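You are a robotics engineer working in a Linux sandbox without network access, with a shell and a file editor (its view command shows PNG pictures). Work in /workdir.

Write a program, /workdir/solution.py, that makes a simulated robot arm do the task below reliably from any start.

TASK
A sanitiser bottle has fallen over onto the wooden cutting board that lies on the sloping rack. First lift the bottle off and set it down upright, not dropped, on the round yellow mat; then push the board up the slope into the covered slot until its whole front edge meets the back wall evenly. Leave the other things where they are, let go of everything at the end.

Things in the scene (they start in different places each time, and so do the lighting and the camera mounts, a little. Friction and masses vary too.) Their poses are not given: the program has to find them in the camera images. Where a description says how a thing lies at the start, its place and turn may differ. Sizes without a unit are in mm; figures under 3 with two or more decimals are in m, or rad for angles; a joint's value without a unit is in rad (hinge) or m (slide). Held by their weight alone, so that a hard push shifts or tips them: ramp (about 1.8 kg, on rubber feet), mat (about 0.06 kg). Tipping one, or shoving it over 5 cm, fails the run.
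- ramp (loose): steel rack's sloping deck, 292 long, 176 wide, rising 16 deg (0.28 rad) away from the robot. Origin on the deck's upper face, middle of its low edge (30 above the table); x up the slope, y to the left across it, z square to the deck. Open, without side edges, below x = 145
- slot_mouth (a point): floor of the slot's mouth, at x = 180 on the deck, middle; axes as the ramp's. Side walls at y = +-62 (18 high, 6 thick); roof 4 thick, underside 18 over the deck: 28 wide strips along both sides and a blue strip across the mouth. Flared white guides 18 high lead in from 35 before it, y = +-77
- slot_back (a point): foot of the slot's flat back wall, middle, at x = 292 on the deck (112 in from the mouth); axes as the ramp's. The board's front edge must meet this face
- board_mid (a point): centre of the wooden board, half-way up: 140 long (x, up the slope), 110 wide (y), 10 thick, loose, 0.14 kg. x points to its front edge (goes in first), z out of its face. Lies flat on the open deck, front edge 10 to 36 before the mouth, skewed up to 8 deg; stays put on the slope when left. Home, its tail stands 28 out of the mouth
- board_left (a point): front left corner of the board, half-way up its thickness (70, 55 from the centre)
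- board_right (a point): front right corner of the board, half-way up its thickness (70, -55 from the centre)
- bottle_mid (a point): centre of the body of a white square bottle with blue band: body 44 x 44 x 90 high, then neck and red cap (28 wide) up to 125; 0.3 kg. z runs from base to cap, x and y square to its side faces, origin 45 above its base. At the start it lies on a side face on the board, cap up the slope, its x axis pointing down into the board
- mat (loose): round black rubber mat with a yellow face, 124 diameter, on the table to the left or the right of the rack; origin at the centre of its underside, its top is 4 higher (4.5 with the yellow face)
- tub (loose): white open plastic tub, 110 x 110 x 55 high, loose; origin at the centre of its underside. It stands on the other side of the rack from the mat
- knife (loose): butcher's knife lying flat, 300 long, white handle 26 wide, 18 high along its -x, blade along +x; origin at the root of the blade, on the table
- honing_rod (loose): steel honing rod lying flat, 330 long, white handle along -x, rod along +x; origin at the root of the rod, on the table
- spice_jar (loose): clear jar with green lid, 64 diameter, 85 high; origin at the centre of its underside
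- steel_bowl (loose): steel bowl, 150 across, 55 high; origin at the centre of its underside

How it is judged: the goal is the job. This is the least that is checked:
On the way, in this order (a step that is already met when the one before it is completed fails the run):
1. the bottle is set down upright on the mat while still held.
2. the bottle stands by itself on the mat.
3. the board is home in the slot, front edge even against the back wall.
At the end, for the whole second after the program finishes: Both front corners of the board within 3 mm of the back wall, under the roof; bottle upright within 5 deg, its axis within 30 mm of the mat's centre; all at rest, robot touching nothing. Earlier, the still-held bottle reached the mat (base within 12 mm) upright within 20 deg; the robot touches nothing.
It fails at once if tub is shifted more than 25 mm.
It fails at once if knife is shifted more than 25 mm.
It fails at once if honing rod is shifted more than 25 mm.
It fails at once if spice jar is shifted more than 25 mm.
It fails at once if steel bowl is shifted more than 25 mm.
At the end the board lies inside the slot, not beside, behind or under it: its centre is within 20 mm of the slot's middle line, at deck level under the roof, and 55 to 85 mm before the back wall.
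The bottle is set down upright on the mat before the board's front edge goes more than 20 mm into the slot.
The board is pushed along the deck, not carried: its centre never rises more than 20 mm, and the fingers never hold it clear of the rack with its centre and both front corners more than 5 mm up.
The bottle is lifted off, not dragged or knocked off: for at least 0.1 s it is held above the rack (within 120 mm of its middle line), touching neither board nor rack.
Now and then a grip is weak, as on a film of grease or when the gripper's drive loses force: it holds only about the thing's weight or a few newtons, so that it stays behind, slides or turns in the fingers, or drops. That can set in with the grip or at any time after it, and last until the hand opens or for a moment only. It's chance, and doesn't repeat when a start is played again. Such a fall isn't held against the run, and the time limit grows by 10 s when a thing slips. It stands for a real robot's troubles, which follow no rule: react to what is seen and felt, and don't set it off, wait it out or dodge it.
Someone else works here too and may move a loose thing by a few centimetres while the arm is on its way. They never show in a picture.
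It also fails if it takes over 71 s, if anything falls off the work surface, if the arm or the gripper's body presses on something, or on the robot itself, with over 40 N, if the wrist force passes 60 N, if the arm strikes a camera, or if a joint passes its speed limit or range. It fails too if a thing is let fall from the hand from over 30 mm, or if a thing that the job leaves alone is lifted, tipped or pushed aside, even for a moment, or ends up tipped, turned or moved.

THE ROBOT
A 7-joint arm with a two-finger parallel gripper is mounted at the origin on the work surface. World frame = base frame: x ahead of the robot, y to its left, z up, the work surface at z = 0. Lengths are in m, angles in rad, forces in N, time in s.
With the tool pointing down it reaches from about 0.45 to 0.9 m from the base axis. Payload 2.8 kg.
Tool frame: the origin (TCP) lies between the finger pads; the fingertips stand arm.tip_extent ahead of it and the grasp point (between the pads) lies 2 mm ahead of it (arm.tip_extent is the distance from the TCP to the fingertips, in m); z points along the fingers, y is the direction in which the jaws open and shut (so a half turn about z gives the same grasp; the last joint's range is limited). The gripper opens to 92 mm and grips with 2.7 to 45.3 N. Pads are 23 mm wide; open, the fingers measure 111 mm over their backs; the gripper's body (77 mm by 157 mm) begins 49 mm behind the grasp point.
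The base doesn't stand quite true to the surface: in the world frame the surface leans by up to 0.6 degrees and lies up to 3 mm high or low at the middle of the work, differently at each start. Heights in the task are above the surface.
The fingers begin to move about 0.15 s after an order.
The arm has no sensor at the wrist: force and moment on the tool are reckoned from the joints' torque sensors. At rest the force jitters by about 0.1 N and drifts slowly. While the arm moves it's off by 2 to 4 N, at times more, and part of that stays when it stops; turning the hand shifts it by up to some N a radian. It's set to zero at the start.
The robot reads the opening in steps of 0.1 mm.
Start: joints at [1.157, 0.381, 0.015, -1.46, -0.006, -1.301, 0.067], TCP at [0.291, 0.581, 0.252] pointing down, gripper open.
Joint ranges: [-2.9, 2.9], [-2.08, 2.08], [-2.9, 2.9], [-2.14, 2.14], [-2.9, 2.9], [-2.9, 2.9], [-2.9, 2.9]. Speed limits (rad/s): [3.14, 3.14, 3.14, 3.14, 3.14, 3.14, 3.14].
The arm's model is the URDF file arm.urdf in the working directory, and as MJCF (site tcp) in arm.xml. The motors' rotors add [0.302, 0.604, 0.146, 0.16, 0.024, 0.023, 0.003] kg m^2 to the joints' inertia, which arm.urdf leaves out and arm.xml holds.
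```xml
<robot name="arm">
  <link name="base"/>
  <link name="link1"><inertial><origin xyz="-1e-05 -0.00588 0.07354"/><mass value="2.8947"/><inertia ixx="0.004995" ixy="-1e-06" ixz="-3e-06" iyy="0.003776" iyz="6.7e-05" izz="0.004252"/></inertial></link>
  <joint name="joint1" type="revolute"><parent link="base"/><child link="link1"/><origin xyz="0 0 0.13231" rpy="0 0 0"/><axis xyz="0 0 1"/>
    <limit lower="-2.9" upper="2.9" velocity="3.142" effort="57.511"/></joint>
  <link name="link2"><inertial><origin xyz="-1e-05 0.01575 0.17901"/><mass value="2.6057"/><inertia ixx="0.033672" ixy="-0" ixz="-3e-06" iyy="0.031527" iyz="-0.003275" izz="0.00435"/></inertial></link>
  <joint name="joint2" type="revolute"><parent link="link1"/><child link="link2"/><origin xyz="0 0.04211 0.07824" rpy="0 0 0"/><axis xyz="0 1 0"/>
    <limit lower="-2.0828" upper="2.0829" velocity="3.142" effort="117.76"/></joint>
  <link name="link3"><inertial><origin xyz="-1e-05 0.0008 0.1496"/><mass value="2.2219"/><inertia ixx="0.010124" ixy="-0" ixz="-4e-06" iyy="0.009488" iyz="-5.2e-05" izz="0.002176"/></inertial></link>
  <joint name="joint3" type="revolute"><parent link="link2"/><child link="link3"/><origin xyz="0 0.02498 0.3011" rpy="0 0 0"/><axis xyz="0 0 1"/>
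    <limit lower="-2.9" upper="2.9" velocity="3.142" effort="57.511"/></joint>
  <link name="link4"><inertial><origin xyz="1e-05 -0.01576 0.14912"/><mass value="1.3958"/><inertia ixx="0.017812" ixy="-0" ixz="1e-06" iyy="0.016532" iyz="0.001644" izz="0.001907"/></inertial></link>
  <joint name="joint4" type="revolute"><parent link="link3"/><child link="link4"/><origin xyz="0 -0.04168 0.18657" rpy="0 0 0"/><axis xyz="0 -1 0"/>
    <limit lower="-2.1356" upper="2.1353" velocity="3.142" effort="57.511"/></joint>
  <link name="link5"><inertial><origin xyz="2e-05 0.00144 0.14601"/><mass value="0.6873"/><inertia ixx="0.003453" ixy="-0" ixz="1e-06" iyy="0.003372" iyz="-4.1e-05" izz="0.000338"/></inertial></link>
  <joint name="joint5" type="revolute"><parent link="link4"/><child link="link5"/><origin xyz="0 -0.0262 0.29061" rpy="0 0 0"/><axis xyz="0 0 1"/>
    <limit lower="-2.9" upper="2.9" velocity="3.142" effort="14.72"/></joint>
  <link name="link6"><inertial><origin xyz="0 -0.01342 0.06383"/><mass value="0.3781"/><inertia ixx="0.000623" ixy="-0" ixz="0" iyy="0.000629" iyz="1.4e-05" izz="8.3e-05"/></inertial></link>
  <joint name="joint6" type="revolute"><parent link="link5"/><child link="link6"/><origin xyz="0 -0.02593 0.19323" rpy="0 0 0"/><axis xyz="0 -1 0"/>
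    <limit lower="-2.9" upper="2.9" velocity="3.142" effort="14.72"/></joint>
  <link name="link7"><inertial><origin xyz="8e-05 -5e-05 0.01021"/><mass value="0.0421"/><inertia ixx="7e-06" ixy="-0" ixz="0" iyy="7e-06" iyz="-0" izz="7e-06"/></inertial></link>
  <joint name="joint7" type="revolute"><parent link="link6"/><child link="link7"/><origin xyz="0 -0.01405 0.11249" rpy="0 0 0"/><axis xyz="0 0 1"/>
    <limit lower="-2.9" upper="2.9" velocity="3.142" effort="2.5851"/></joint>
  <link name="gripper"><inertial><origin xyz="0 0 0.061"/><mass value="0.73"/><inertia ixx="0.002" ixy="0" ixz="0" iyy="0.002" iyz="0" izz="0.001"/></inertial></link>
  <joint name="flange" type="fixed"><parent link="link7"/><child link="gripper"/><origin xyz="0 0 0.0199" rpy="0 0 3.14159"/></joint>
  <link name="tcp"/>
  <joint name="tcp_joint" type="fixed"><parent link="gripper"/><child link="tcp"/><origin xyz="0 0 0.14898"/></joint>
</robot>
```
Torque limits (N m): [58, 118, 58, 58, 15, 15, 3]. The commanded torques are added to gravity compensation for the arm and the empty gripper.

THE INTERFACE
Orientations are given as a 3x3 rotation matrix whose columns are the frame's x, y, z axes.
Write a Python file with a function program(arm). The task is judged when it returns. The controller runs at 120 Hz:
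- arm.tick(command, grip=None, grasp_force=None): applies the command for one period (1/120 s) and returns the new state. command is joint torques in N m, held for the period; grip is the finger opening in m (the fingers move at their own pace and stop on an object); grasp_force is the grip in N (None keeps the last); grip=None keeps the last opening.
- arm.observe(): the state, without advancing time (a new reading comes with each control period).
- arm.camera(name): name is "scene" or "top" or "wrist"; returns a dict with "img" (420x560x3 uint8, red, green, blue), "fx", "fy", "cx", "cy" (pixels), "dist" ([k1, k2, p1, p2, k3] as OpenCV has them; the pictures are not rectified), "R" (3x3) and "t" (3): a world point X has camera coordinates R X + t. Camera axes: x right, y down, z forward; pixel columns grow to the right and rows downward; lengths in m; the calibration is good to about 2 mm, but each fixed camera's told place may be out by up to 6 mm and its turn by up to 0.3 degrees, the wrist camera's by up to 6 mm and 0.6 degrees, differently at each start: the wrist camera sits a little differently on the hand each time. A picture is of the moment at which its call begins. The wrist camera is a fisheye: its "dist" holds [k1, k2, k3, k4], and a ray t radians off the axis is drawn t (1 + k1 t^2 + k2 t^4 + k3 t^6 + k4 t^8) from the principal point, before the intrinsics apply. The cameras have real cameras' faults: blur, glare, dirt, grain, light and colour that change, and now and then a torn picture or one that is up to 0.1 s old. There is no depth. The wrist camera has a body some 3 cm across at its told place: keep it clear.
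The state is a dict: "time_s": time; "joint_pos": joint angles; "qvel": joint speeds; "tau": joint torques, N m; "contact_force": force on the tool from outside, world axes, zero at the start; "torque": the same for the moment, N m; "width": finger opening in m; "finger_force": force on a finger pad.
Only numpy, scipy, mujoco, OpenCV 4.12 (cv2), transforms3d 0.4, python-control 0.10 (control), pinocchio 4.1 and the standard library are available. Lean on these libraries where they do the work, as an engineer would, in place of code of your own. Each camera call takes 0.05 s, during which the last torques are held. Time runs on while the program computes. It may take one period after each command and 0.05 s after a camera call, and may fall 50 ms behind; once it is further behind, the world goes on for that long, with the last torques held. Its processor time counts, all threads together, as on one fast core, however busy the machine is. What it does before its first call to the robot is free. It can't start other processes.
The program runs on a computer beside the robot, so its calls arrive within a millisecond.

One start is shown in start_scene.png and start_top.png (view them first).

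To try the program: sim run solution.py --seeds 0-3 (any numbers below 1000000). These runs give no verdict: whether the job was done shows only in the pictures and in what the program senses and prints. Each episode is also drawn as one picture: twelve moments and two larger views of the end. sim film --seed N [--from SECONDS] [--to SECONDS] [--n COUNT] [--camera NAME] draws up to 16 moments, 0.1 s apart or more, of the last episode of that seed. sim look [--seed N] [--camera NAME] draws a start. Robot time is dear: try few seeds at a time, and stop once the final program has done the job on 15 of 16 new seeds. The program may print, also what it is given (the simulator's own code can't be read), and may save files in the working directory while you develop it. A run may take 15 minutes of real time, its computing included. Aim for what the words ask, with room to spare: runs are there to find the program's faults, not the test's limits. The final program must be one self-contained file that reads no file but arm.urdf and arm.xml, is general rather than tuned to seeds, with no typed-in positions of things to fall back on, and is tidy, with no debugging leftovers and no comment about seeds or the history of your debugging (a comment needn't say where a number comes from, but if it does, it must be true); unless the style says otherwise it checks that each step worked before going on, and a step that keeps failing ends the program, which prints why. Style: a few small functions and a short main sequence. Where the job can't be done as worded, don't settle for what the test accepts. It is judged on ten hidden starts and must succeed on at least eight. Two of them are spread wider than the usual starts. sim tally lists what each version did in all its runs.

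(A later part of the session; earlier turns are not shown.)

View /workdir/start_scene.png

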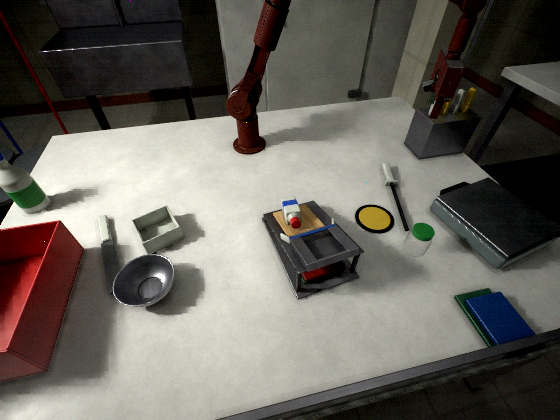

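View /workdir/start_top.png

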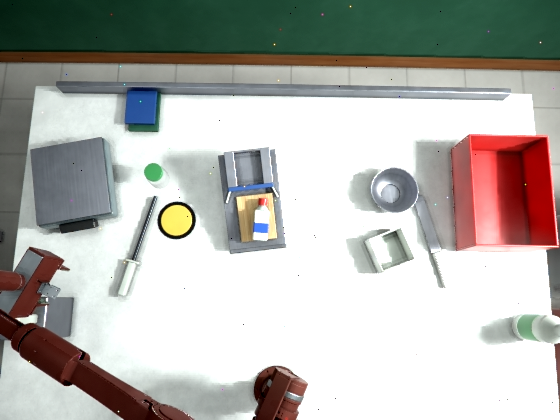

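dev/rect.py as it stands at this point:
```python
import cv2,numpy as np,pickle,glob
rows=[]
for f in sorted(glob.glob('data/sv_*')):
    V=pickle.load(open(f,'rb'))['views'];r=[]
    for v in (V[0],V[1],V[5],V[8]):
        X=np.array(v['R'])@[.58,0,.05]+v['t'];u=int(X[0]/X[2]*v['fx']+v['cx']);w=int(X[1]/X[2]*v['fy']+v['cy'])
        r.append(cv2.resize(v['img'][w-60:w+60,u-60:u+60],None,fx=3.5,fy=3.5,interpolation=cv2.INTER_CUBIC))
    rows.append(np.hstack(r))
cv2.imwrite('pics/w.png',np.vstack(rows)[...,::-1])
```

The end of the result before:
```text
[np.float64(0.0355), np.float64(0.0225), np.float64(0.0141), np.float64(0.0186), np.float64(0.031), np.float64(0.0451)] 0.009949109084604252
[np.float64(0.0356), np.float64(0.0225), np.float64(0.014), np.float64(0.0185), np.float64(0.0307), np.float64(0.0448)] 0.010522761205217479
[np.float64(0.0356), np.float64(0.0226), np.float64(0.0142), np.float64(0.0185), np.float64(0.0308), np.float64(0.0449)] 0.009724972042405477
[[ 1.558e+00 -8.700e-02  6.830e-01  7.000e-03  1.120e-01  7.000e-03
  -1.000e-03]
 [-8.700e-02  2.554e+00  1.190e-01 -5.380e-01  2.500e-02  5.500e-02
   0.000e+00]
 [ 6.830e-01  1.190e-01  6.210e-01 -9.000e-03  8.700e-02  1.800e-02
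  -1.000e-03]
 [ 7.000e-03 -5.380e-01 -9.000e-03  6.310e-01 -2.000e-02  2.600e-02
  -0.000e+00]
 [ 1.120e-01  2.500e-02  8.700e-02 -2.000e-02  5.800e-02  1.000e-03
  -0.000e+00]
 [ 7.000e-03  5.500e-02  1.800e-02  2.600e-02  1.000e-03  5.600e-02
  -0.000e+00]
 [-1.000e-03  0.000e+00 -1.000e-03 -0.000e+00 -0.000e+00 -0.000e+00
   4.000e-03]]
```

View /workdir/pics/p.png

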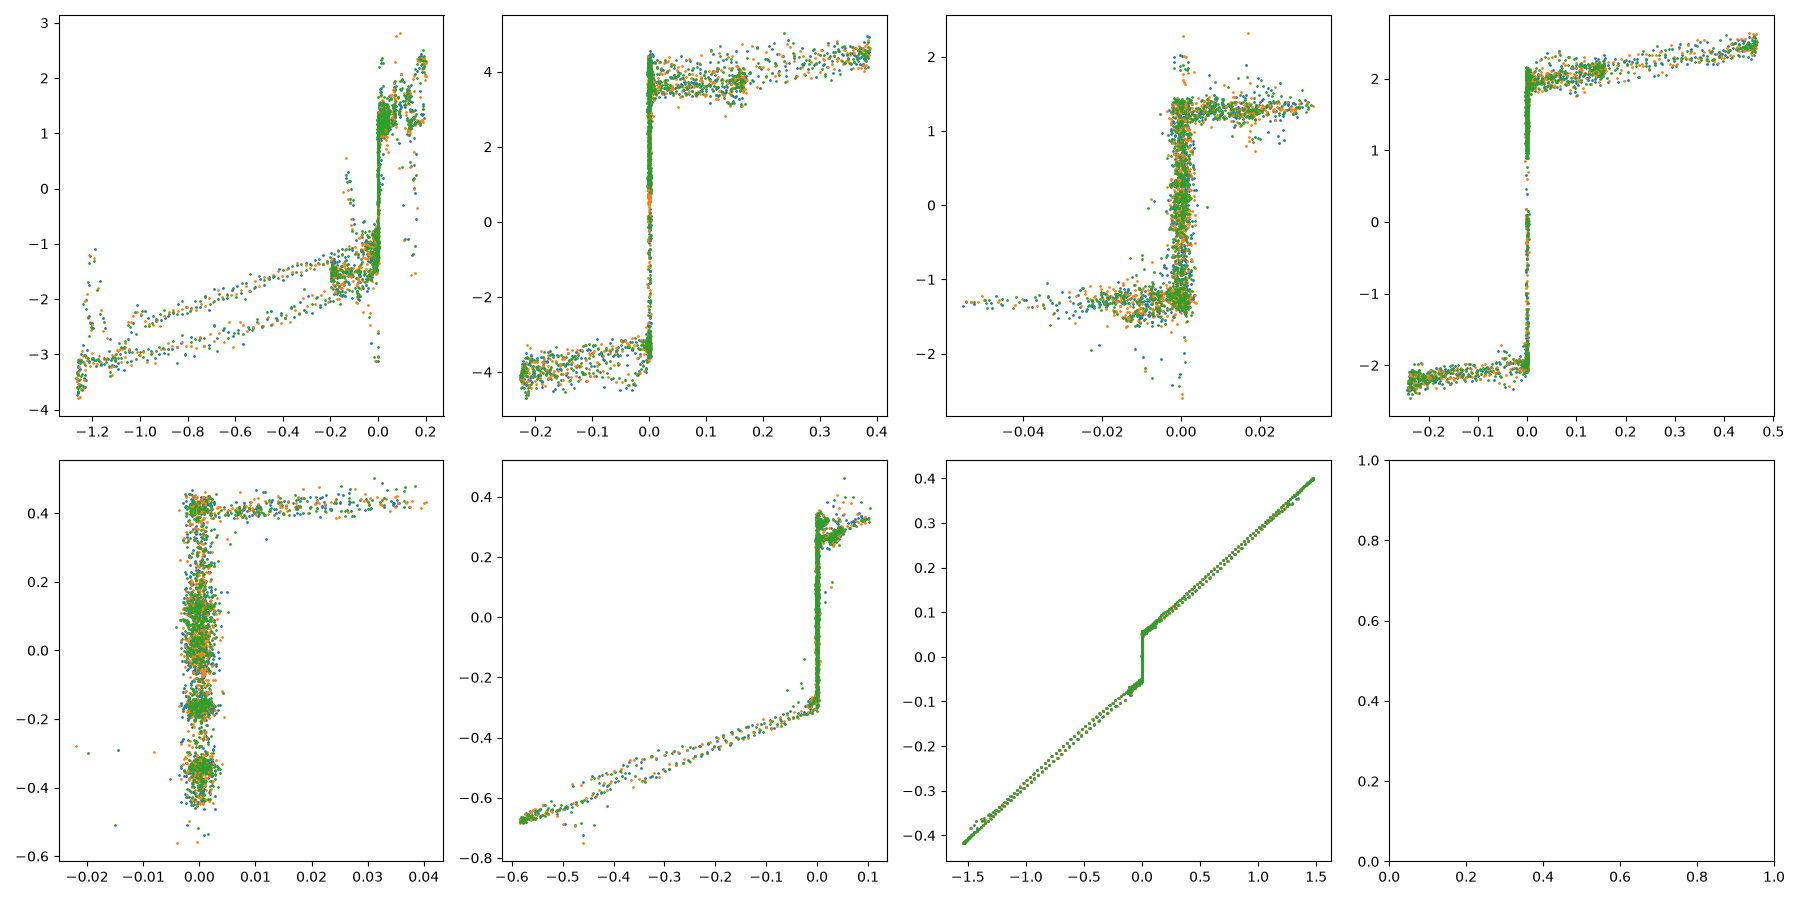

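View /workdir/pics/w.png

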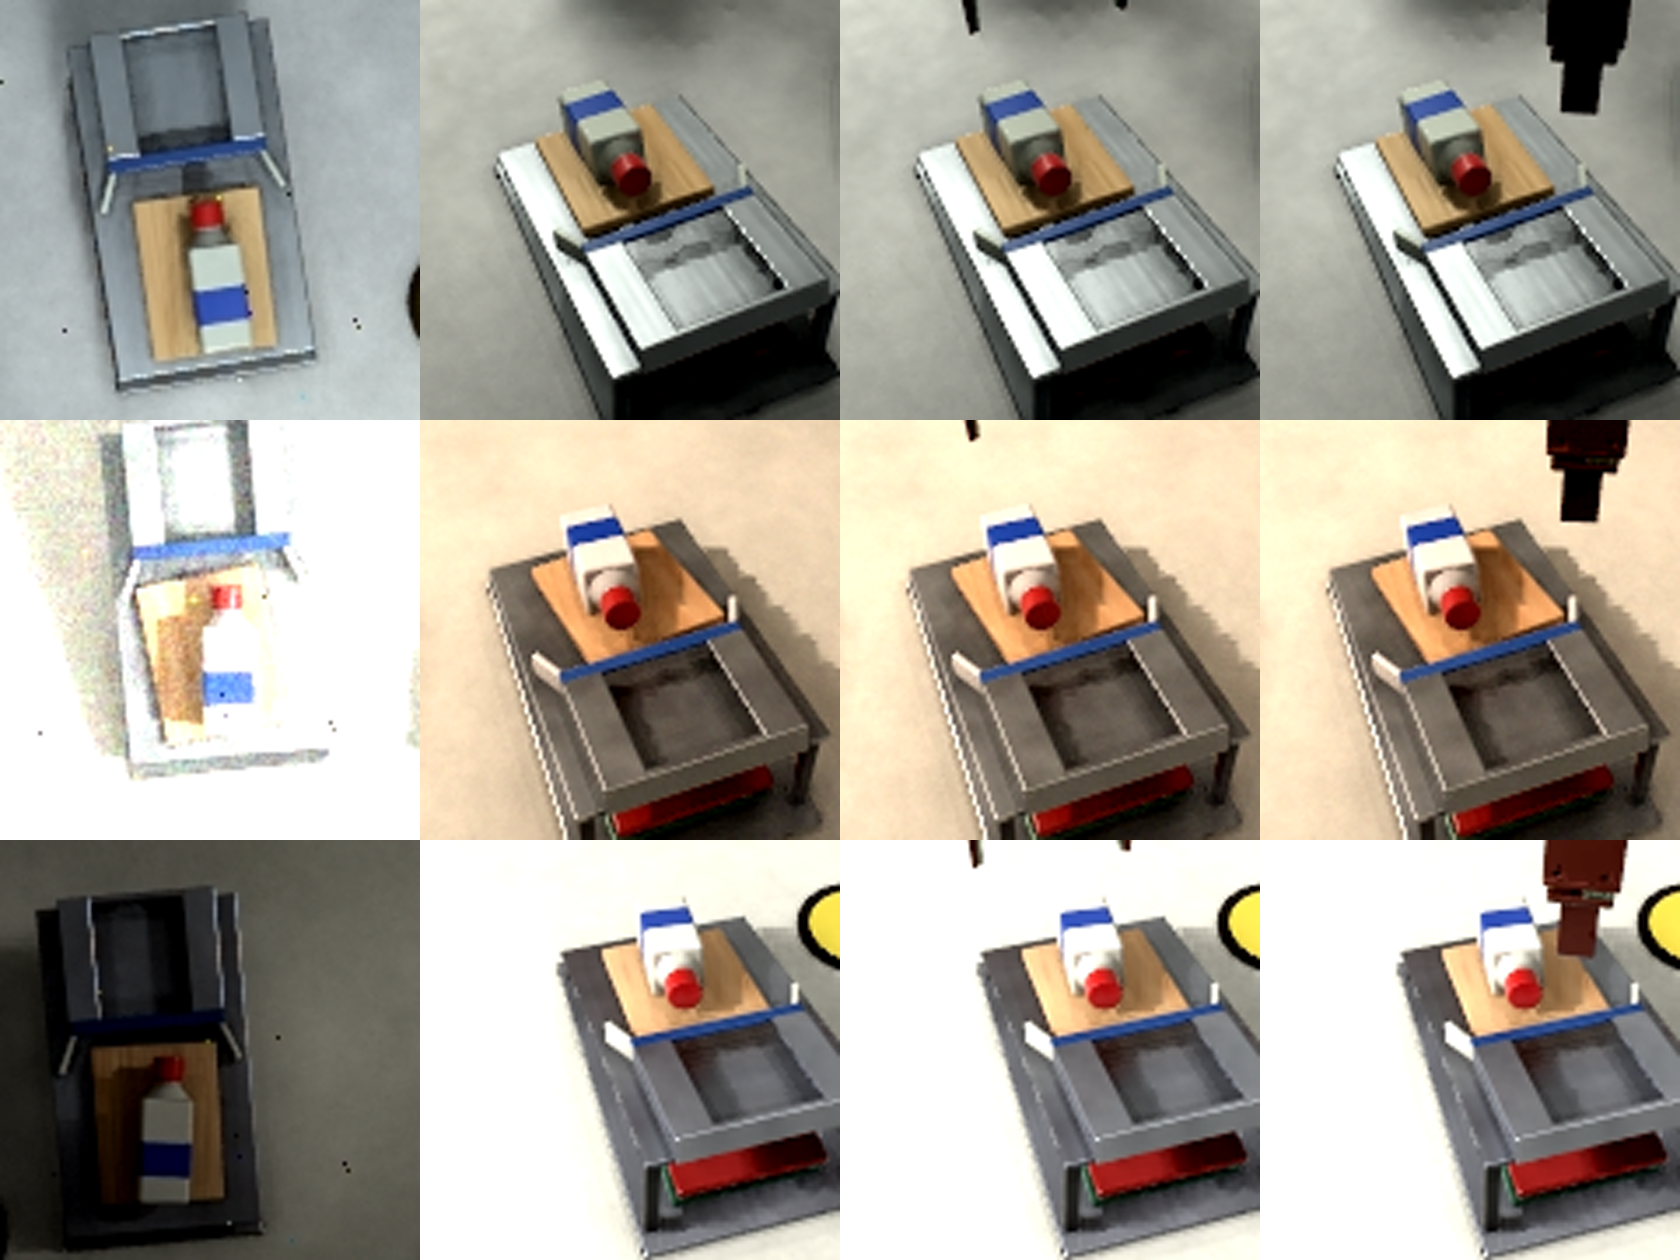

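```bash
cd /workdir; cat > dev/vision.py <<'E'
"""Stand the fallen bottle on the mat, then push the cutting board home into the rack's slot.

Things are found by fitting the outlines of their coloured parts to all cameras at once.
Poses are 4x4 matrices in the world frame; lengths are in m.
"""
from functools import lru_cache
from itertools import product
from types import SimpleNamespace

import cv2
import mujoco
import numpy as np
from scipy.interpolate import CubicSpline
from scipy.spatial.transform import Rotation

cv2.setNumThreads(1)


class Failed(Exception):
    """A step did not work; the text says why."""


# ---------------------------------------------------------------- geometry

def pose(x=0.0, y=0.0, z=0.0, rx=0.0, ry=0.0, rz=0.0):
    """Pose from a position and a rotation vector."""
    T = np.eye(4)
    T[:3, :3] = cv2.Rodrigues(np.array([rx, ry, rz], float))[0]
    T[:3, 3] = x, y, z
    return T


def apply(T, points):
    return points @ T[:3, :3].T + T[:3, 3]


def difference(A, B):
    """Shift and rotation vector that lead from pose A to pose B, in world axes."""
    return np.r_[B[:3, 3] - A[:3, 3], Rotation.from_matrix(B[:3, :3] @ A[:3, :3].T).as_rotvec()]


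def near(A, B, shift, turn):
    d = difference(A, B)
    return np.linalg.norm(d[:3]) < shift and np.linalg.norm(d[3:]) < turn


def grid(xs, ys, zs=(0.0,), turns=(np.eye(4),)):
    """Every orientation in turns at every point of a grid, as an array of poses."""
    points = np.stack(np.meshgrid(xs, ys, zs), -1).reshape(-1, 3)
    poses = np.tile(np.array(turns, np.float32), (len(points), 1, 1, 1))
    poses[..., :3, 3] += points[:, None]
    return poses.reshape(-1, 4, 4)


def span(half, step):
    return np.arange(-half, half + step / 2, step)


def yaws(half, step):
    return [pose(rz=a) for a in span(half, step)]


def rectangle(x0, x1, half):
    return np.array([[x0, -half], [x1, -half], [x1, half], [x0, half]])


def circle(radius, n):
    a = np.arange(n) * 2 * np.pi / n
    return radius * np.c_[np.cos(a), np.sin(a)]


def prism(colour, outline, z0, z1, lid=True):
    """A coloured part: points along its edges, each with the edge's direction and the normals of
    the faces on its left and right, and probe points just inside and outside it."""
    low, high = (np.c_[outline, np.full(len(outline), z)] for z in (z0, z1))
    up, none = np.array([0, 0, 1.0]), np.zeros(3)
    along = np.roll(low, -1, 0) - low
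    side = np.cross(along, up) / np.linalg.norm(along, axis=1)[:, None]
    rows, inner, outer = [], [], []
    for i, n in enumerate(side):
        edges = [(low[i], along[i], n, none), (high[i], along[i], up * lid, n),
                 (low[i], high[i] - low[i], side[i - 1], n)]
        for start, edge, left, right in edges:
            count = max(1, round(np.linalg.norm(edge) / 0.005))
            rows += [(start + edge * (k + 0.5) / count, edge / np.linalg.norm(edge), left, right)
                     for k in range(count)]
        count = max(1, round(np.linalg.norm(along[i]) / 0.03))
        for k in range(count):
            rim = (low[i] + high[i]) / 2 + along[i] * (k + 0.5) / count
            inner.append(rim - 0.005 * n)
            outer.append(rim + 0.009 * n)
    points, direction, left, right = map(np.array, zip(*rows))
    return SimpleNamespace(colour=colour, points=points, direction=direction, left=left, right=right,
                           probes=np.c_[inner + outer, np.ones(2 * len(inner))].astype(np.float32))


SLOPE = 0.28
DECK = pose(z=0.030, ry=-SLOPE)      # in the rack's frame, which lies level on the table
MOUTH, BACK_WALL = 0.180, 0.292      # along the deck
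BOARD_LENGTH, BOARD_WIDTH, BOARD_THICKNESS = 0.140, 0.110, 0.010
BOTTLE_WIDTH, BOTTLE_BASE, BOTTLE_TOP = 0.044, -0.045, 0.080
MAT_TOP, JAR_TOP = 0.0045, 0.085

STRIP = prism("blue", rectangle(MOUTH, MOUTH + 0.012, 0.068), 0.018, 0.022)
BOARD = prism("wood", rectangle(-BOARD_LENGTH / 2, BOARD_LENGTH / 2, BOARD_WIDTH / 2), 0, BOARD_THICKNESS)
BAND = prism("blue", rectangle(-0.0223, 0.0223, 0.0223), -0.023, 0.007, lid=False)
CAP = prism("red", circle(0.014, 12), 0.060, BOTTLE_TOP)
MAT_FACE = prism("yellow", circle(0.052, 24), 0.004, MAT_TOP)
JAR_LID = prism("green", circle(0.032, 16), JAR_TOP - 0.012, JAR_TOP)


# ---------------------------------------------------------------- vision

@lru_cache
def rectifier(fisheye, fx, fy, cx, cy, dist, size):
    K = np.array([[fx, 0, cx], [0, fy, cy], [0, 0, 1]])
    lens = cv2.fisheye if fisheye else cv2
    return K, lens.initUndistortRectifyMap(K, np.array(dist), np.eye(3), K, size, cv2.CV_16SC2)


def make_view(name, shot):
    """A picture as a pinhole view, with a map of how strongly each pixel has each colour."""
    K, maps = rectifier(name == "wrist", shot["fx"], shot["fy"], shot["cx"], shot["cy"],
                        tuple(shot["dist"]), shot["img"].shape[1::-1])
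    img = cv2.remap(shot["img"].astype(np.float32), *maps, cv2.INTER_LINEAR, borderMode=cv2.BORDER_REPLICATE)
    img = cv2.GaussianBlur(img, (0, 0), 1.2 if name == "wrist" else 0.6)
    sample = img[100:-20:6, 60:-60:6].reshape(-1, 3) + 1
    level = sample.mean(1)
    bright = level >= np.median(level)
    tint = np.median(sample[bright] / level[bright, None], 0)
    r, g, b = (channel / t for channel, t in zip(cv2.split(img), tint))
    scale = 1 / (np.maximum(np.maximum(r, g), b) + 0.2 * np.median(level[bright]) + 1)
    colours = {"blue": b - (r + g) / 2, "red": np.minimum(r - 2 * g + b, r - b),
               "wood": np.minimum(r - b, 4 * (g - b)), "yellow": np.minimum(r, g) - b,
               "green": g - np.maximum(r, b)}
    T = np.eye(4)
    T[:3, :3], T[:3, 3] = shot["R"], shot["t"]
    return SimpleNamespace(name=name, K=K, T=T, maps={k: np.maximum(v * scale, 0) for k, v in colours.items()})


def contrast(parts, poses, views):
    """For each pose, how much more of each part's colour lies inside the part than around it."""
    total = np.ones(len(poses))
    for part in parts:
        score, half = 0, len(part.probes) // 2
        points = (poses.reshape(-1, 4).astype(np.float32) @ part.probes.T).reshape(len(poses), 4, -1)
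        for view in views:
            u, v, w = np.moveaxis((view.K @ view.T[:3]).astype(np.float32) @ points, 1, 0)
            image = np.pad(view.maps[part.colour], 1)
            w = np.maximum(w, 1e-3)
            value = image[np.clip(v / w + 1.5, 0, image.shape[0] - 1).astype(int),
                          np.clip(u / w + 1.5, 0, image.shape[1] - 1).astype(int)]
            score = score + np.maximum(value[:, :half].mean(1) - value[:, half:].mean(1), 0)
        total *= score
    return total


def search(parts, poses, views):
    return poses[np.argmax(contrast(parts, poses, views))].astype(float)


def match_edges(part, T, view, reach):
    """Look across the part's outline, at pose T in the camera's frame, for where its colour ends.
    Returns the outline's points, image normals, pixel offsets to the edge and edge strengths."""
    eye = np.linalg.inv(T)[:3, 3] - part.points
    left, right = ((normals * eye).sum(1) > 0 for normals in (part.left, part.right))
    X, image = apply(T, part.points), view.maps[part.colour]
    pixel = X @ view.K[:2].T / X[:, 2:]
    shown = (left != right) & (X[:, 2] > 0.03) & ((pixel > 3) & (pixel < np.array(image.shape[::-1]) - 4)).all(1)
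    if shown.sum() < 4:
        return None
    X, pixel = X[shown], pixel[shown]
    direction = np.where(left[shown, None], 1, -1) * part.direction[shown] @ T[:3, :3].T
    normal = np.cross(direction, X)[:, :2]
    normal /= -np.linalg.norm(normal, axis=1)[:, None] - 1e-12
    radius = max(reach * view.K[0, 0] / X[:, 2].mean(), 2.0)
    steps = np.arange(-int(radius) - 3, int(radius) + 4)
    lines = (pixel[:, None] + steps[:, None] * normal[:, None]).astype(np.float32)
    profile = cv2.remap(image, lines, None, cv2.INTER_LINEAR, borderMode=cv2.BORDER_REPLICATE)
    drop = (profile[:, :-4] + profile[:, 1:-3] - profile[:, 3:-1] - profile[:, 4:]) / 2
    steps = steps[2:-2]
    best = 1 + np.argmax((drop * np.exp(-0.5 * (steps / radius) ** 2))[:, 1:-1], 1)
    before, peak, after = (drop[np.arange(len(X)), best + k] for k in (-1, 0, 1))
    offset = steps[best] + np.clip((after - before) / (2 * np.maximum(2 * peak - before - after, 1e-6)), -1, 1)
    return SimpleNamespace(shown=shown, X=X, normal=normal, offset=offset, radius=radius,
                           strength=np.clip((peak - 0.03) / 0.1, 0, 1))


def fit(layout, spread, views):
    """Fit x, which starts at zero with the given spread, so that the (part, pose) pairs of layout(x)
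    lie on the colour edges. Each camera's mounting error is estimated along with it.
    Returns x and the share of outline that the best view confirms, for the worst part."""
    n = len(spread)
    prior = 1 / np.r_[spread, [s for v in views for s in [0.003] * 3 + [0.005 if v.name == "wrist" else 0.0025] * 3]] ** 2
    x = np.zeros(len(prior))
    for reach in (0.015, 0.012, 0.008, 0.005, 0.003, 0.002, 0.002):
        H, gradient = np.diag(prior), -prior * x
        nudged = [layout(x[:n] + 1e-5 * e) for e in np.eye(n)]
        confirmed = np.zeros((len(nudged[0]), len(views)))
        for (i, (part, T)), (j, view) in product(enumerate(layout(x[:n])), enumerate(views)):
            mount = slice(n + 6 * j, n + 6 * j + 6)
            camera = pose(*x[mount]) @ view.T
            m = match_edges(part, camera @ T, view, reach)
            if m is None:
                continue
            ray = np.c_[m.normal, -(m.normal * m.X[:, :2]).sum(1) / m.X[:, 2]] * view.K[0, 0] / m.X[:, 2:]
            J = np.zeros((len(ray), len(x)))
            J[:, mount] = np.c_[ray, np.cross(m.X, ray)]
            for k in range(n):
                J[:, k] = ((apply(camera @ nudged[k][i][1], part.points[m.shown]) - m.X) * ray).sum(1) / 1e-5
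            weight = m.strength / (1 + (m.offset / (0.4 * m.radius)) ** 2) / (0.5 * m.radius) ** 2
            H += J.T @ (J * weight[:, None])
            gradient += J.T @ (weight * m.offset)
            confirmed[i, j] = (m.strength * (np.abs(m.offset) < 0.6 * m.radius)).sum() / max(len(ray), 12)
        x += np.linalg.solve(H, gradient)
    fit.debug = (layout(x[:n]), x[n:].reshape(-1, 6), confirmed)
    return x[:n], confirmed.max(1).min()


def locate(name, parts, guesses, spread, views):
    """Pose of a rigid thing: the best of the guesses, refined along and about its own axes."""
    T = search(parts, guesses, views)
    x, confirmed = fit(lambda x: [(part, T @ pose(*x)) for part in parts], spread, views)
    if confirmed < 0.35:
        raise Failed(f"cannot see the {name}")
    return T @ pose(*x)


FIXED = 1e-6
ON_TABLE = (0.02, 0.02, 0.002, FIXED, FIXED, FIXED)
TABLE_X, TABLE_Y = np.arange(0.30, 0.92, 0.008), span(0.6, 0.008)


def find_rack(views, last=None):
    """The rack's pose, and the board's pose on the deck."""
    strip = DECK @ pose(x=MOUTH)
    if last is None:
        spots = grid(TABLE_X, span(0.32, 0.008), turns=[pose(*strip[:3, 3] * [0, 0, 1]) @ T @ pose(*-strip[:3, 3]) for T in yaws(0.6, 0.1)])
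    else:
        spots = last @ grid(span(0.064, 0.004), span(0.064, 0.008), turns=yaws(0.2, 0.05))
    rack = search([STRIP], spots @ DECK, views) @ np.linalg.inv(DECK)
    spots = grid(np.arange(0.04, 0.23, 0.005), span(0.04, 0.005), turns=yaws(0.3, 0.06))
    board = spots[np.argmax(contrast([BOARD], rack @ DECK @ spots, views))].astype(float)

    def poses(x):
        return rack @ pose(*x[:3], rz=x[3]), board @ pose(*x[4:6], rz=x[6])

    def layout(x):
        rack, board = poses(x)
        return [(STRIP, rack @ DECK), (BOARD, rack @ DECK @ board)]

    x, confirmed = fit(layout, (0.02, 0.02, 0.002, 0.2, 0.02, 0.02, 0.2), views)
    if confirmed < 0.25:
        raise Failed("cannot see the rack and the board")
    return poses(x)
E
cat > dev/t1.py <<'E'
import sys,pickle,glob,time;sys.path.insert(0,'dev')
from vision import *
import vision as S
np.set_printoptions(precision=4,suppress=True,linewidth=160)
def draw(views,shots,dbgs,Z=None):
    out=[]
    for j,(v,s) in enumerate(zip(views,shots)):
        K,maps=rectifier(v.name=='wrist',s['fx'],s['fy'],s['cx'],s['cy'],tuple(s['dist']),(560,420))
        im=cv2.remap(s['img'],*maps,1).astype('f4');im=(255*np.clip(im/np.percentile(im,98),0,1)**.7).astype('u1');z=2 if v.name=='wrist' else 5
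        im=cv2.resize(im,None,fx=z,fy=z,interpolation=cv2.INTER_CUBIC);al=[]
        for lay,mo,_ in dbgs:
            for part,T in lay:
                m=match_edges(part,pose(*mo[j])@v.T@T,v,.002)
                if m is None: continue
                px=(m.X@K[:2].T/m.X[:,2:]+.5)*z-.5;al.append(px)
                for p in px: cv2.circle(im,tuple(np.round(p).astype(int)),1,(0,255,0),-1)
        c=np.clip(al[1].mean(0).astype(int) if len(al)>1 else [0,0],260,np.array(im.shape[1::-1])-260)
        out.append(im[c[1]-260:c[1]+260,c[0]-260:c[0]+260])
    return np.hstack(out)
if __name__=='__main__':
  rows=[]
  for f in sorted(glob.glob('data/sv_*')):
    V=pickle.load(open(f,'rb'))['views']
    for idx in ([0,1],[0,1,6],[0,1,9],[0,1,3]):
        t=time.process_time();shots=[V[i] for i in idx];views=[make_view(s['name'],s) for s in shots];t1=time.process_time()
        rack,board=find_rack(views);d=[fit.debug];t2=time.process_time()
        g=rack@DECK@grid(np.arange(.03,.15,.006),span(.048,.006),[.032],[T@pose(ry=np.pi/2) for T in yaws(.5,.1)])
        b=locate('b',[CAP,BAND],g,[.02]*3+[.2]*3,views);d.append(fit.debug);t3=time.process_time()
        mat=locate('m',[MAT_FACE],grid(TABLE_X,TABLE_Y),ON_TABLE,views);d.append(fit.debug)
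        jar=locate('j',[JAR_LID],grid(TABLE_X,TABLE_Y),ON_TABLE,views)
        bb=np.linalg.inv(rack@DECK)@b
        print(idx,difference(np.eye(4),rack)[[0,1,2,5]],difference(np.eye(4),board)[[0,1,5]],bb[:3,3],bb[:3,2],bb[2,1].round(3),mat[:3,3],jar[:2,3],np.round([t1-t,t2-t1,t3-t2],2))
        print('    ',[x[2].round(2).tolist() for x in d])
    rows.append(draw(views,shots,d))
  cv2.imwrite('pics/w.png',np.vstack(rows)[...,::-1])
E
python dev/t1.py
```

View /workdir/pics/w.png

```text
[0, 1] [ 0.4496 -0.0101 -0.0022  0.1791] [ 0.0817 -0.0011 -0.0242] [ 0.0599 -0.0085  0.0199] [1.     0.0041 0.001 ] -0.072 [ 0.5202 -0.2444  0.0015] [0.625  0.3622] [ 2.22 20.44  0.17]
     [[[1.0, 1.0], [0.93, 0.88]], [[0.95, 1.0], [0.81, 0.7]], [[0.64, 1.0]]]
[0, 1, 6] [ 0.4475 -0.0122 -0.0031  0.1763] [ 0.0806 -0.0015 -0.0181] [ 0.0629 -0.0092  0.027 ] [ 0.9999 -0.0017  0.0111] -0.019 [ 0.5174 -0.2461  0.0019] [0.625  0.3622] [ 0.04 15.38  0.16]
     [[[1.0, 0.98, 0.88], [0.93, 0.89, 0.59]], [[0.9, 1.0, 0.5], [0.78, 0.68, 0.52]], [[0.65, 1.0, 0.69]]]
[0, 1, 9] [ 0.4482 -0.0099 -0.0021  0.1801] [ 0.0812 -0.0007 -0.0235] [ 0.0595 -0.0075  0.0241] [1.     0.006  0.0045] -0.035 [ 0.5122 -0.2496 -0.0023] [0.625  0.3622] [0.13 2.3  0.15]
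     [[[1.0, 1.0, 0.3], [0.93, 0.89, 0.69]], [[0.9, 1.0, 0.55], [0.8, 0.7, 0.59]], [[0.64, 1.0, 1.0]]]
[0, 1, 3] [ 0.4486 -0.0102 -0.0025  0.1801] [ 0.0808 -0.0006 -0.0241] [ 0.0594 -0.0073  0.0219] [ 1.     -0.     -0.0022] -0.001 [ 0.5148 -0.2492 -0.0024] [0.625  0.3622] [0.13 3.2  0.14]
     [[[1.0, 1.0, 0.82], [0.93, 0.89, 0.71]], [[0.9, 1.0, 0.6], [0.79, 0.7, 0.65]], [[0.64, 1.0, 1.0]]]
[0, 1] [ 0.467  -0.0158  0.0007  0.1103] [0.0885 0.0062 0.1205] [ 0.0732 -0.0055  0.0305] [ 0.9976 -0.0615  0.0305] -0.047 [0.4509 0.3021 0.0014] [0.646  0.3593] [0.03 1.04 0.19]
     [[[1.0, 1.0], [0.31, 0.75]], [[0.85, 1.0], [0.55, 0.67]], [[0.63, 1.0]]]
[0, 1, 6] [ 0.4684 -0.0181 -0.0009  0.1126] [0.0894 0.0064 0.1095] [ 0.0716 -0.0046  0.0296] [ 0.9976 -0.0606  0.0328] -0.025 [0.4516 0.302  0.0014] [0.646  0.3593] [0.11 3.34 0.16]
     [[[1.0, 1.0, 0.33], [0.36, 0.73, 0.52]], [[0.85, 1.0, 0.44], [0.58, 0.67, 0.57]], [[0.63, 1.0, 0.95]]]
[0, 1, 9] [ 0.4677 -0.0183  0.0012  0.1138] [0.0912 0.0059 0.1108] [ 0.0687 -0.0048  0.0265] [ 0.9982 -0.0594  0.0095] -0.024 [0.4549 0.2976 0.0022] [0.646  0.3593] [0.11 2.11 0.2 ]
     [[[1.0, 1.0, 0.74], [0.37, 0.7, 0.67]], [[0.85, 1.0, 0.88], [0.55, 0.67, 0.9]], [[0.64, 1.0, 0.96]]]
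[0, 1, 3] [ 0.4676 -0.0179  0.0014  0.1125] [0.0922 0.0059 0.1118] [ 0.0697 -0.0054  0.0254] [ 0.9981 -0.0583  0.0182] -0.016 [0.4529 0.2989 0.0019] [0.646  0.3593] [0.11 1.23 0.19]
     [[[1.0, 1.0, 0.92], [0.4, 0.69, 0.86]], [[0.79, 1.0, 0.92], [0.56, 0.67, 0.99]], [[0.65, 1.0, 0.95]]]
[0, 1] [0.4323 0.0114 0.0012 0.0999] [ 0.0964  0.0275 -0.0117] [0.0674 0.0256 0.0212] [ 0.9953 -0.0952  0.0192] -0.055 [ 0.4223  0.2463 -0.0011] [0.6285 0.359 ] [0.03 2.87 0.11]
     [[[0.73, 0.74], [0.86, 0.63]], [[0.85, 1.0], [0.81, 0.6]], [[1.0, 1.0]]]
[0, 1, 6] [0.4249 0.043  0.0014 0.11  ] [ 0.0957 -0.0025 -0.0229] [ 0.069  -0.0068  0.0228] [ 0.9934 -0.1149  0.0044] -0.03 [0.4212 0.2474 0.0001] [0.6285 0.359 ] [0.11 1.64 0.13]
     [[[0.99, 0.98, 0.77], [0.87, 0.63, 0.78]], [[0.85, 1.0, 0.9], [1.0, 0.6, 0.39]], [[1.0, 1.0, 0.91]]]
[0, 1, 9] [0.4268 0.0439 0.0012 0.1139] [ 0.0955 -0.0038 -0.0257] [ 0.0665 -0.0042  0.0236] [ 0.9926 -0.1215  0.0025] -0.014 [ 0.423   0.2465 -0.0004] [0.6285 0.359 ] [0.12 0.94 0.16]
     [[[0.99, 1.0, 0.7], [0.87, 0.63, 0.58]], [[0.85, 1.0, 0.95], [1.0, 0.6, 0.42]], [[1.0, 1.0, 0.67]]]
[0, 1, 3] [0.4252 0.0447 0.0012 0.1066] [ 0.0963 -0.0042 -0.0183] [ 0.0686 -0.0049  0.0216] [ 0.9926 -0.1214  0.0014] -0.004 [ 0.4224  0.2468 -0.0001] [0.6285 0.359 ] [0.15 0.96 0.19]
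     [[[0.99, 1.0, 0.83], [0.86, 0.63, 0.84]], [[0.85, 1.0, 0.95], [0.77, 0.6, 0.51]], [[1.0, 1.0, 0.65]]]
```

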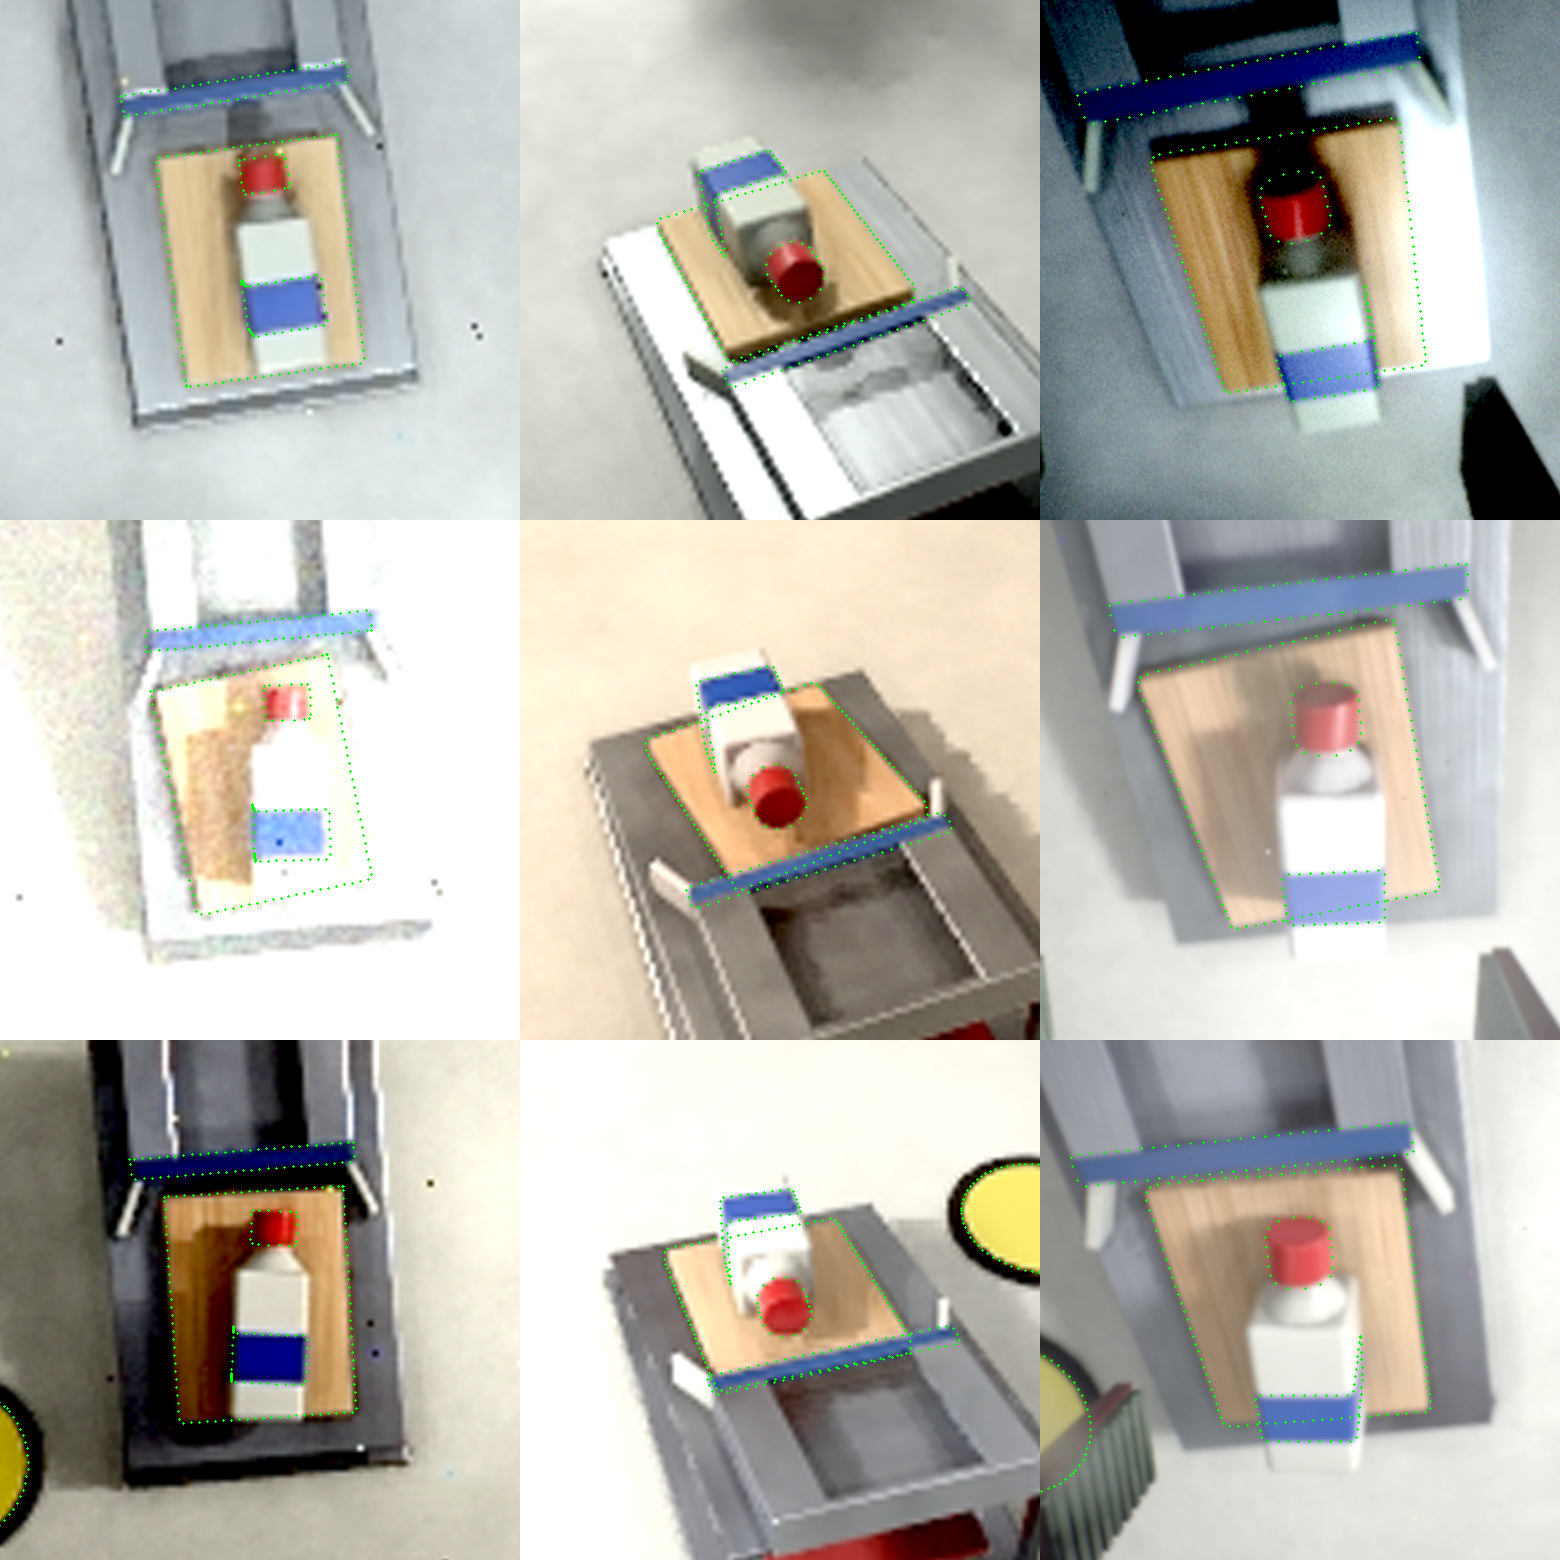

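```bash
cd /workdir; export OPENBLAS_NUM_THREADS=1; cat > dev/t2.py <<'E'
from t1 import *
def sc(sx,sy,sz,c):
    return pose(*c)@np.diag([1+sx,1+sy,1+sz,1])@pose(*-np.array(c))
for f in sorted(glob.glob('data/sv_*')):
    V=pickle.load(open(f,'rb'))['views']
    shots=[V[i] for i in (0,1,3,6,9)];views=[make_view(s['name'],s) for s in shots]
    rack,board=find_rack(views[:3])
    g=rack@DECK@grid(np.arange(.03,.15,.006),span(.048,.006),[.032],[T@pose(ry=np.pi/2) for T in yaws(.5,.1)])
    b=np.linalg.inv(rack@DECK)@search([CAP,BAND],g,views[:3])
    mat=locate('m',[MAT_FACE],grid(TABLE_X,TABLE_Y),ON_TABLE,views[:3])
    def lay(x):
        D=rack@pose(*x[:3],rz=x[3])@DECK;B=D@b@pose(0,x[7],x[8],x[9])
        return [(STRIP,D@sc(x[10],x[11],0,[.18,0,0])),(BOARD,D@board@pose(*x[4:6],rz=x[6])),(CAP,B@sc(x[12],x[12],x[13],[0,0,.08])),(BAND,B@pose(z=x[14])@sc(x[16],x[16],x[15],[0,0,-.008])),(MAT_FACE,mat@pose(*x[17:20])@sc(x[20],x[20],0,[0,0,0]))]
    x,c=fit(lay,[.02,.02,.002,.2,.02,.02,.2,.02,.02,.2]+[.2]*4+[.01,.2,.2,.02,.02,.002,.2],views)
    print('strip',12*(1+x[10]),68*(1+x[11]),'cap',14*(1+x[12]),20*(1+x[13]),'band',-8+x[14]*1e3,30*(1+x[15]),22.3*(1+x[16]),'mat',52*(1+x[20]),x[2]);print(fit.debug[1]*1e3,fit.debug[2].round(2))
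    cv2.imwrite('pics/w%s.png'%f[-6:-4],draw(views,shots,[fit.debug])[:,1040:,::-1])
cv2.imwrite('pics/w.png',np.vstack([cv2.imread('pics/w%s.png'%k) for k in ('57','86','06')]))
E
python dev/t2.py
```

View /workdir/pics/w.png

```text
strip 11.024206366532784 68.50225768496348 cap 13.73293917574862 19.119639155034708 band -7.07864078261154 29.119629471320668 21.229974649924916 mat 51.2812567632915 0.0001491646871602694
[[-1.9833 -1.2222  2.2453  1.0873 -2.0455  0.2015]
 [-0.1325  5.1811  2.3116 -2.3375 -0.1046  1.1334]
 [-1.8829  0.2837 -0.0393  3.978  -3.9829 -1.8425]
 [-0.7885  5.1364  1.676  -1.2851  1.6444 -2.4728]
 [-1.5724  1.8797 -0.1918  2.6433 -4.778  -3.2463]] [[0.95 1.   0.85 0.92 0.35]
 [0.93 0.89 0.79 0.54 0.69]
 [1.   1.   0.7  0.5  0.6 ]
 [0.81 0.71 0.67 0.54 0.59]
 [0.53 0.62 1.   0.69 0.93]]
strip 11.429378984792699 67.60381001344027 cap 13.323416345740608 18.61362999300796 band -6.44853718413289 27.742916809248264 20.86146222919288 mat 53.35153167347457 0.0008189119041329727
[[-2.4823 -1.5817  1.3582  1.6642 -1.6638 -0.4789]
 [ 0.9996 -1.8726  2.4071  0.9056 -0.4308 -0.316 ]
 [ 1.3431  1.0917  0.1373  6.4102  0.8665  0.6003]
 [ 2.033   0.9475 -0.5426  8.9247 -2.7686  1.4719]
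 [ 1.5531 -0.2674 -0.2555  5.0864  1.4884  1.4177]] [[1.   1.   0.96 0.4  0.76]
 [0.28 0.69 0.84 0.32 0.7 ]
 [0.85 1.   0.93 0.44 0.95]
 [0.81 0.72 0.99 0.7  0.99]
 [0.76 1.   0.98 0.9  0.96]]
strip 11.695666244497126 66.60441117098046 cap 13.066063605392086 18.83941770542518 band -6.704440741411976 27.207422150415265 20.618088335862698 mat 52.5402544531029 0.001380067248948392
[[ 2.0785  1.1923 -2.607  -0.7746  1.556   0.0394]
 [-1.1766  4.9125 -3.9411 -1.5954 -0.7424 -0.7242]
 [-0.9547  2.5726 -0.0962  0.7848 -2.6531  2.5072]
 [-4.213   0.1261 -0.734   0.0664  1.2758  3.4188]
 [-2.1315 -0.8301 -1.8615 -4.0073  2.2214  1.6339]] [[1.   1.   0.86 0.84 0.78]
 [0.89 0.63 0.84 0.79 0.58]
 [0.85 1.   1.   1.   1.  ]
 [0.81 0.6  0.71 0.49 0.64]
 [1.   1.   0.65 0.91 0.67]]
```

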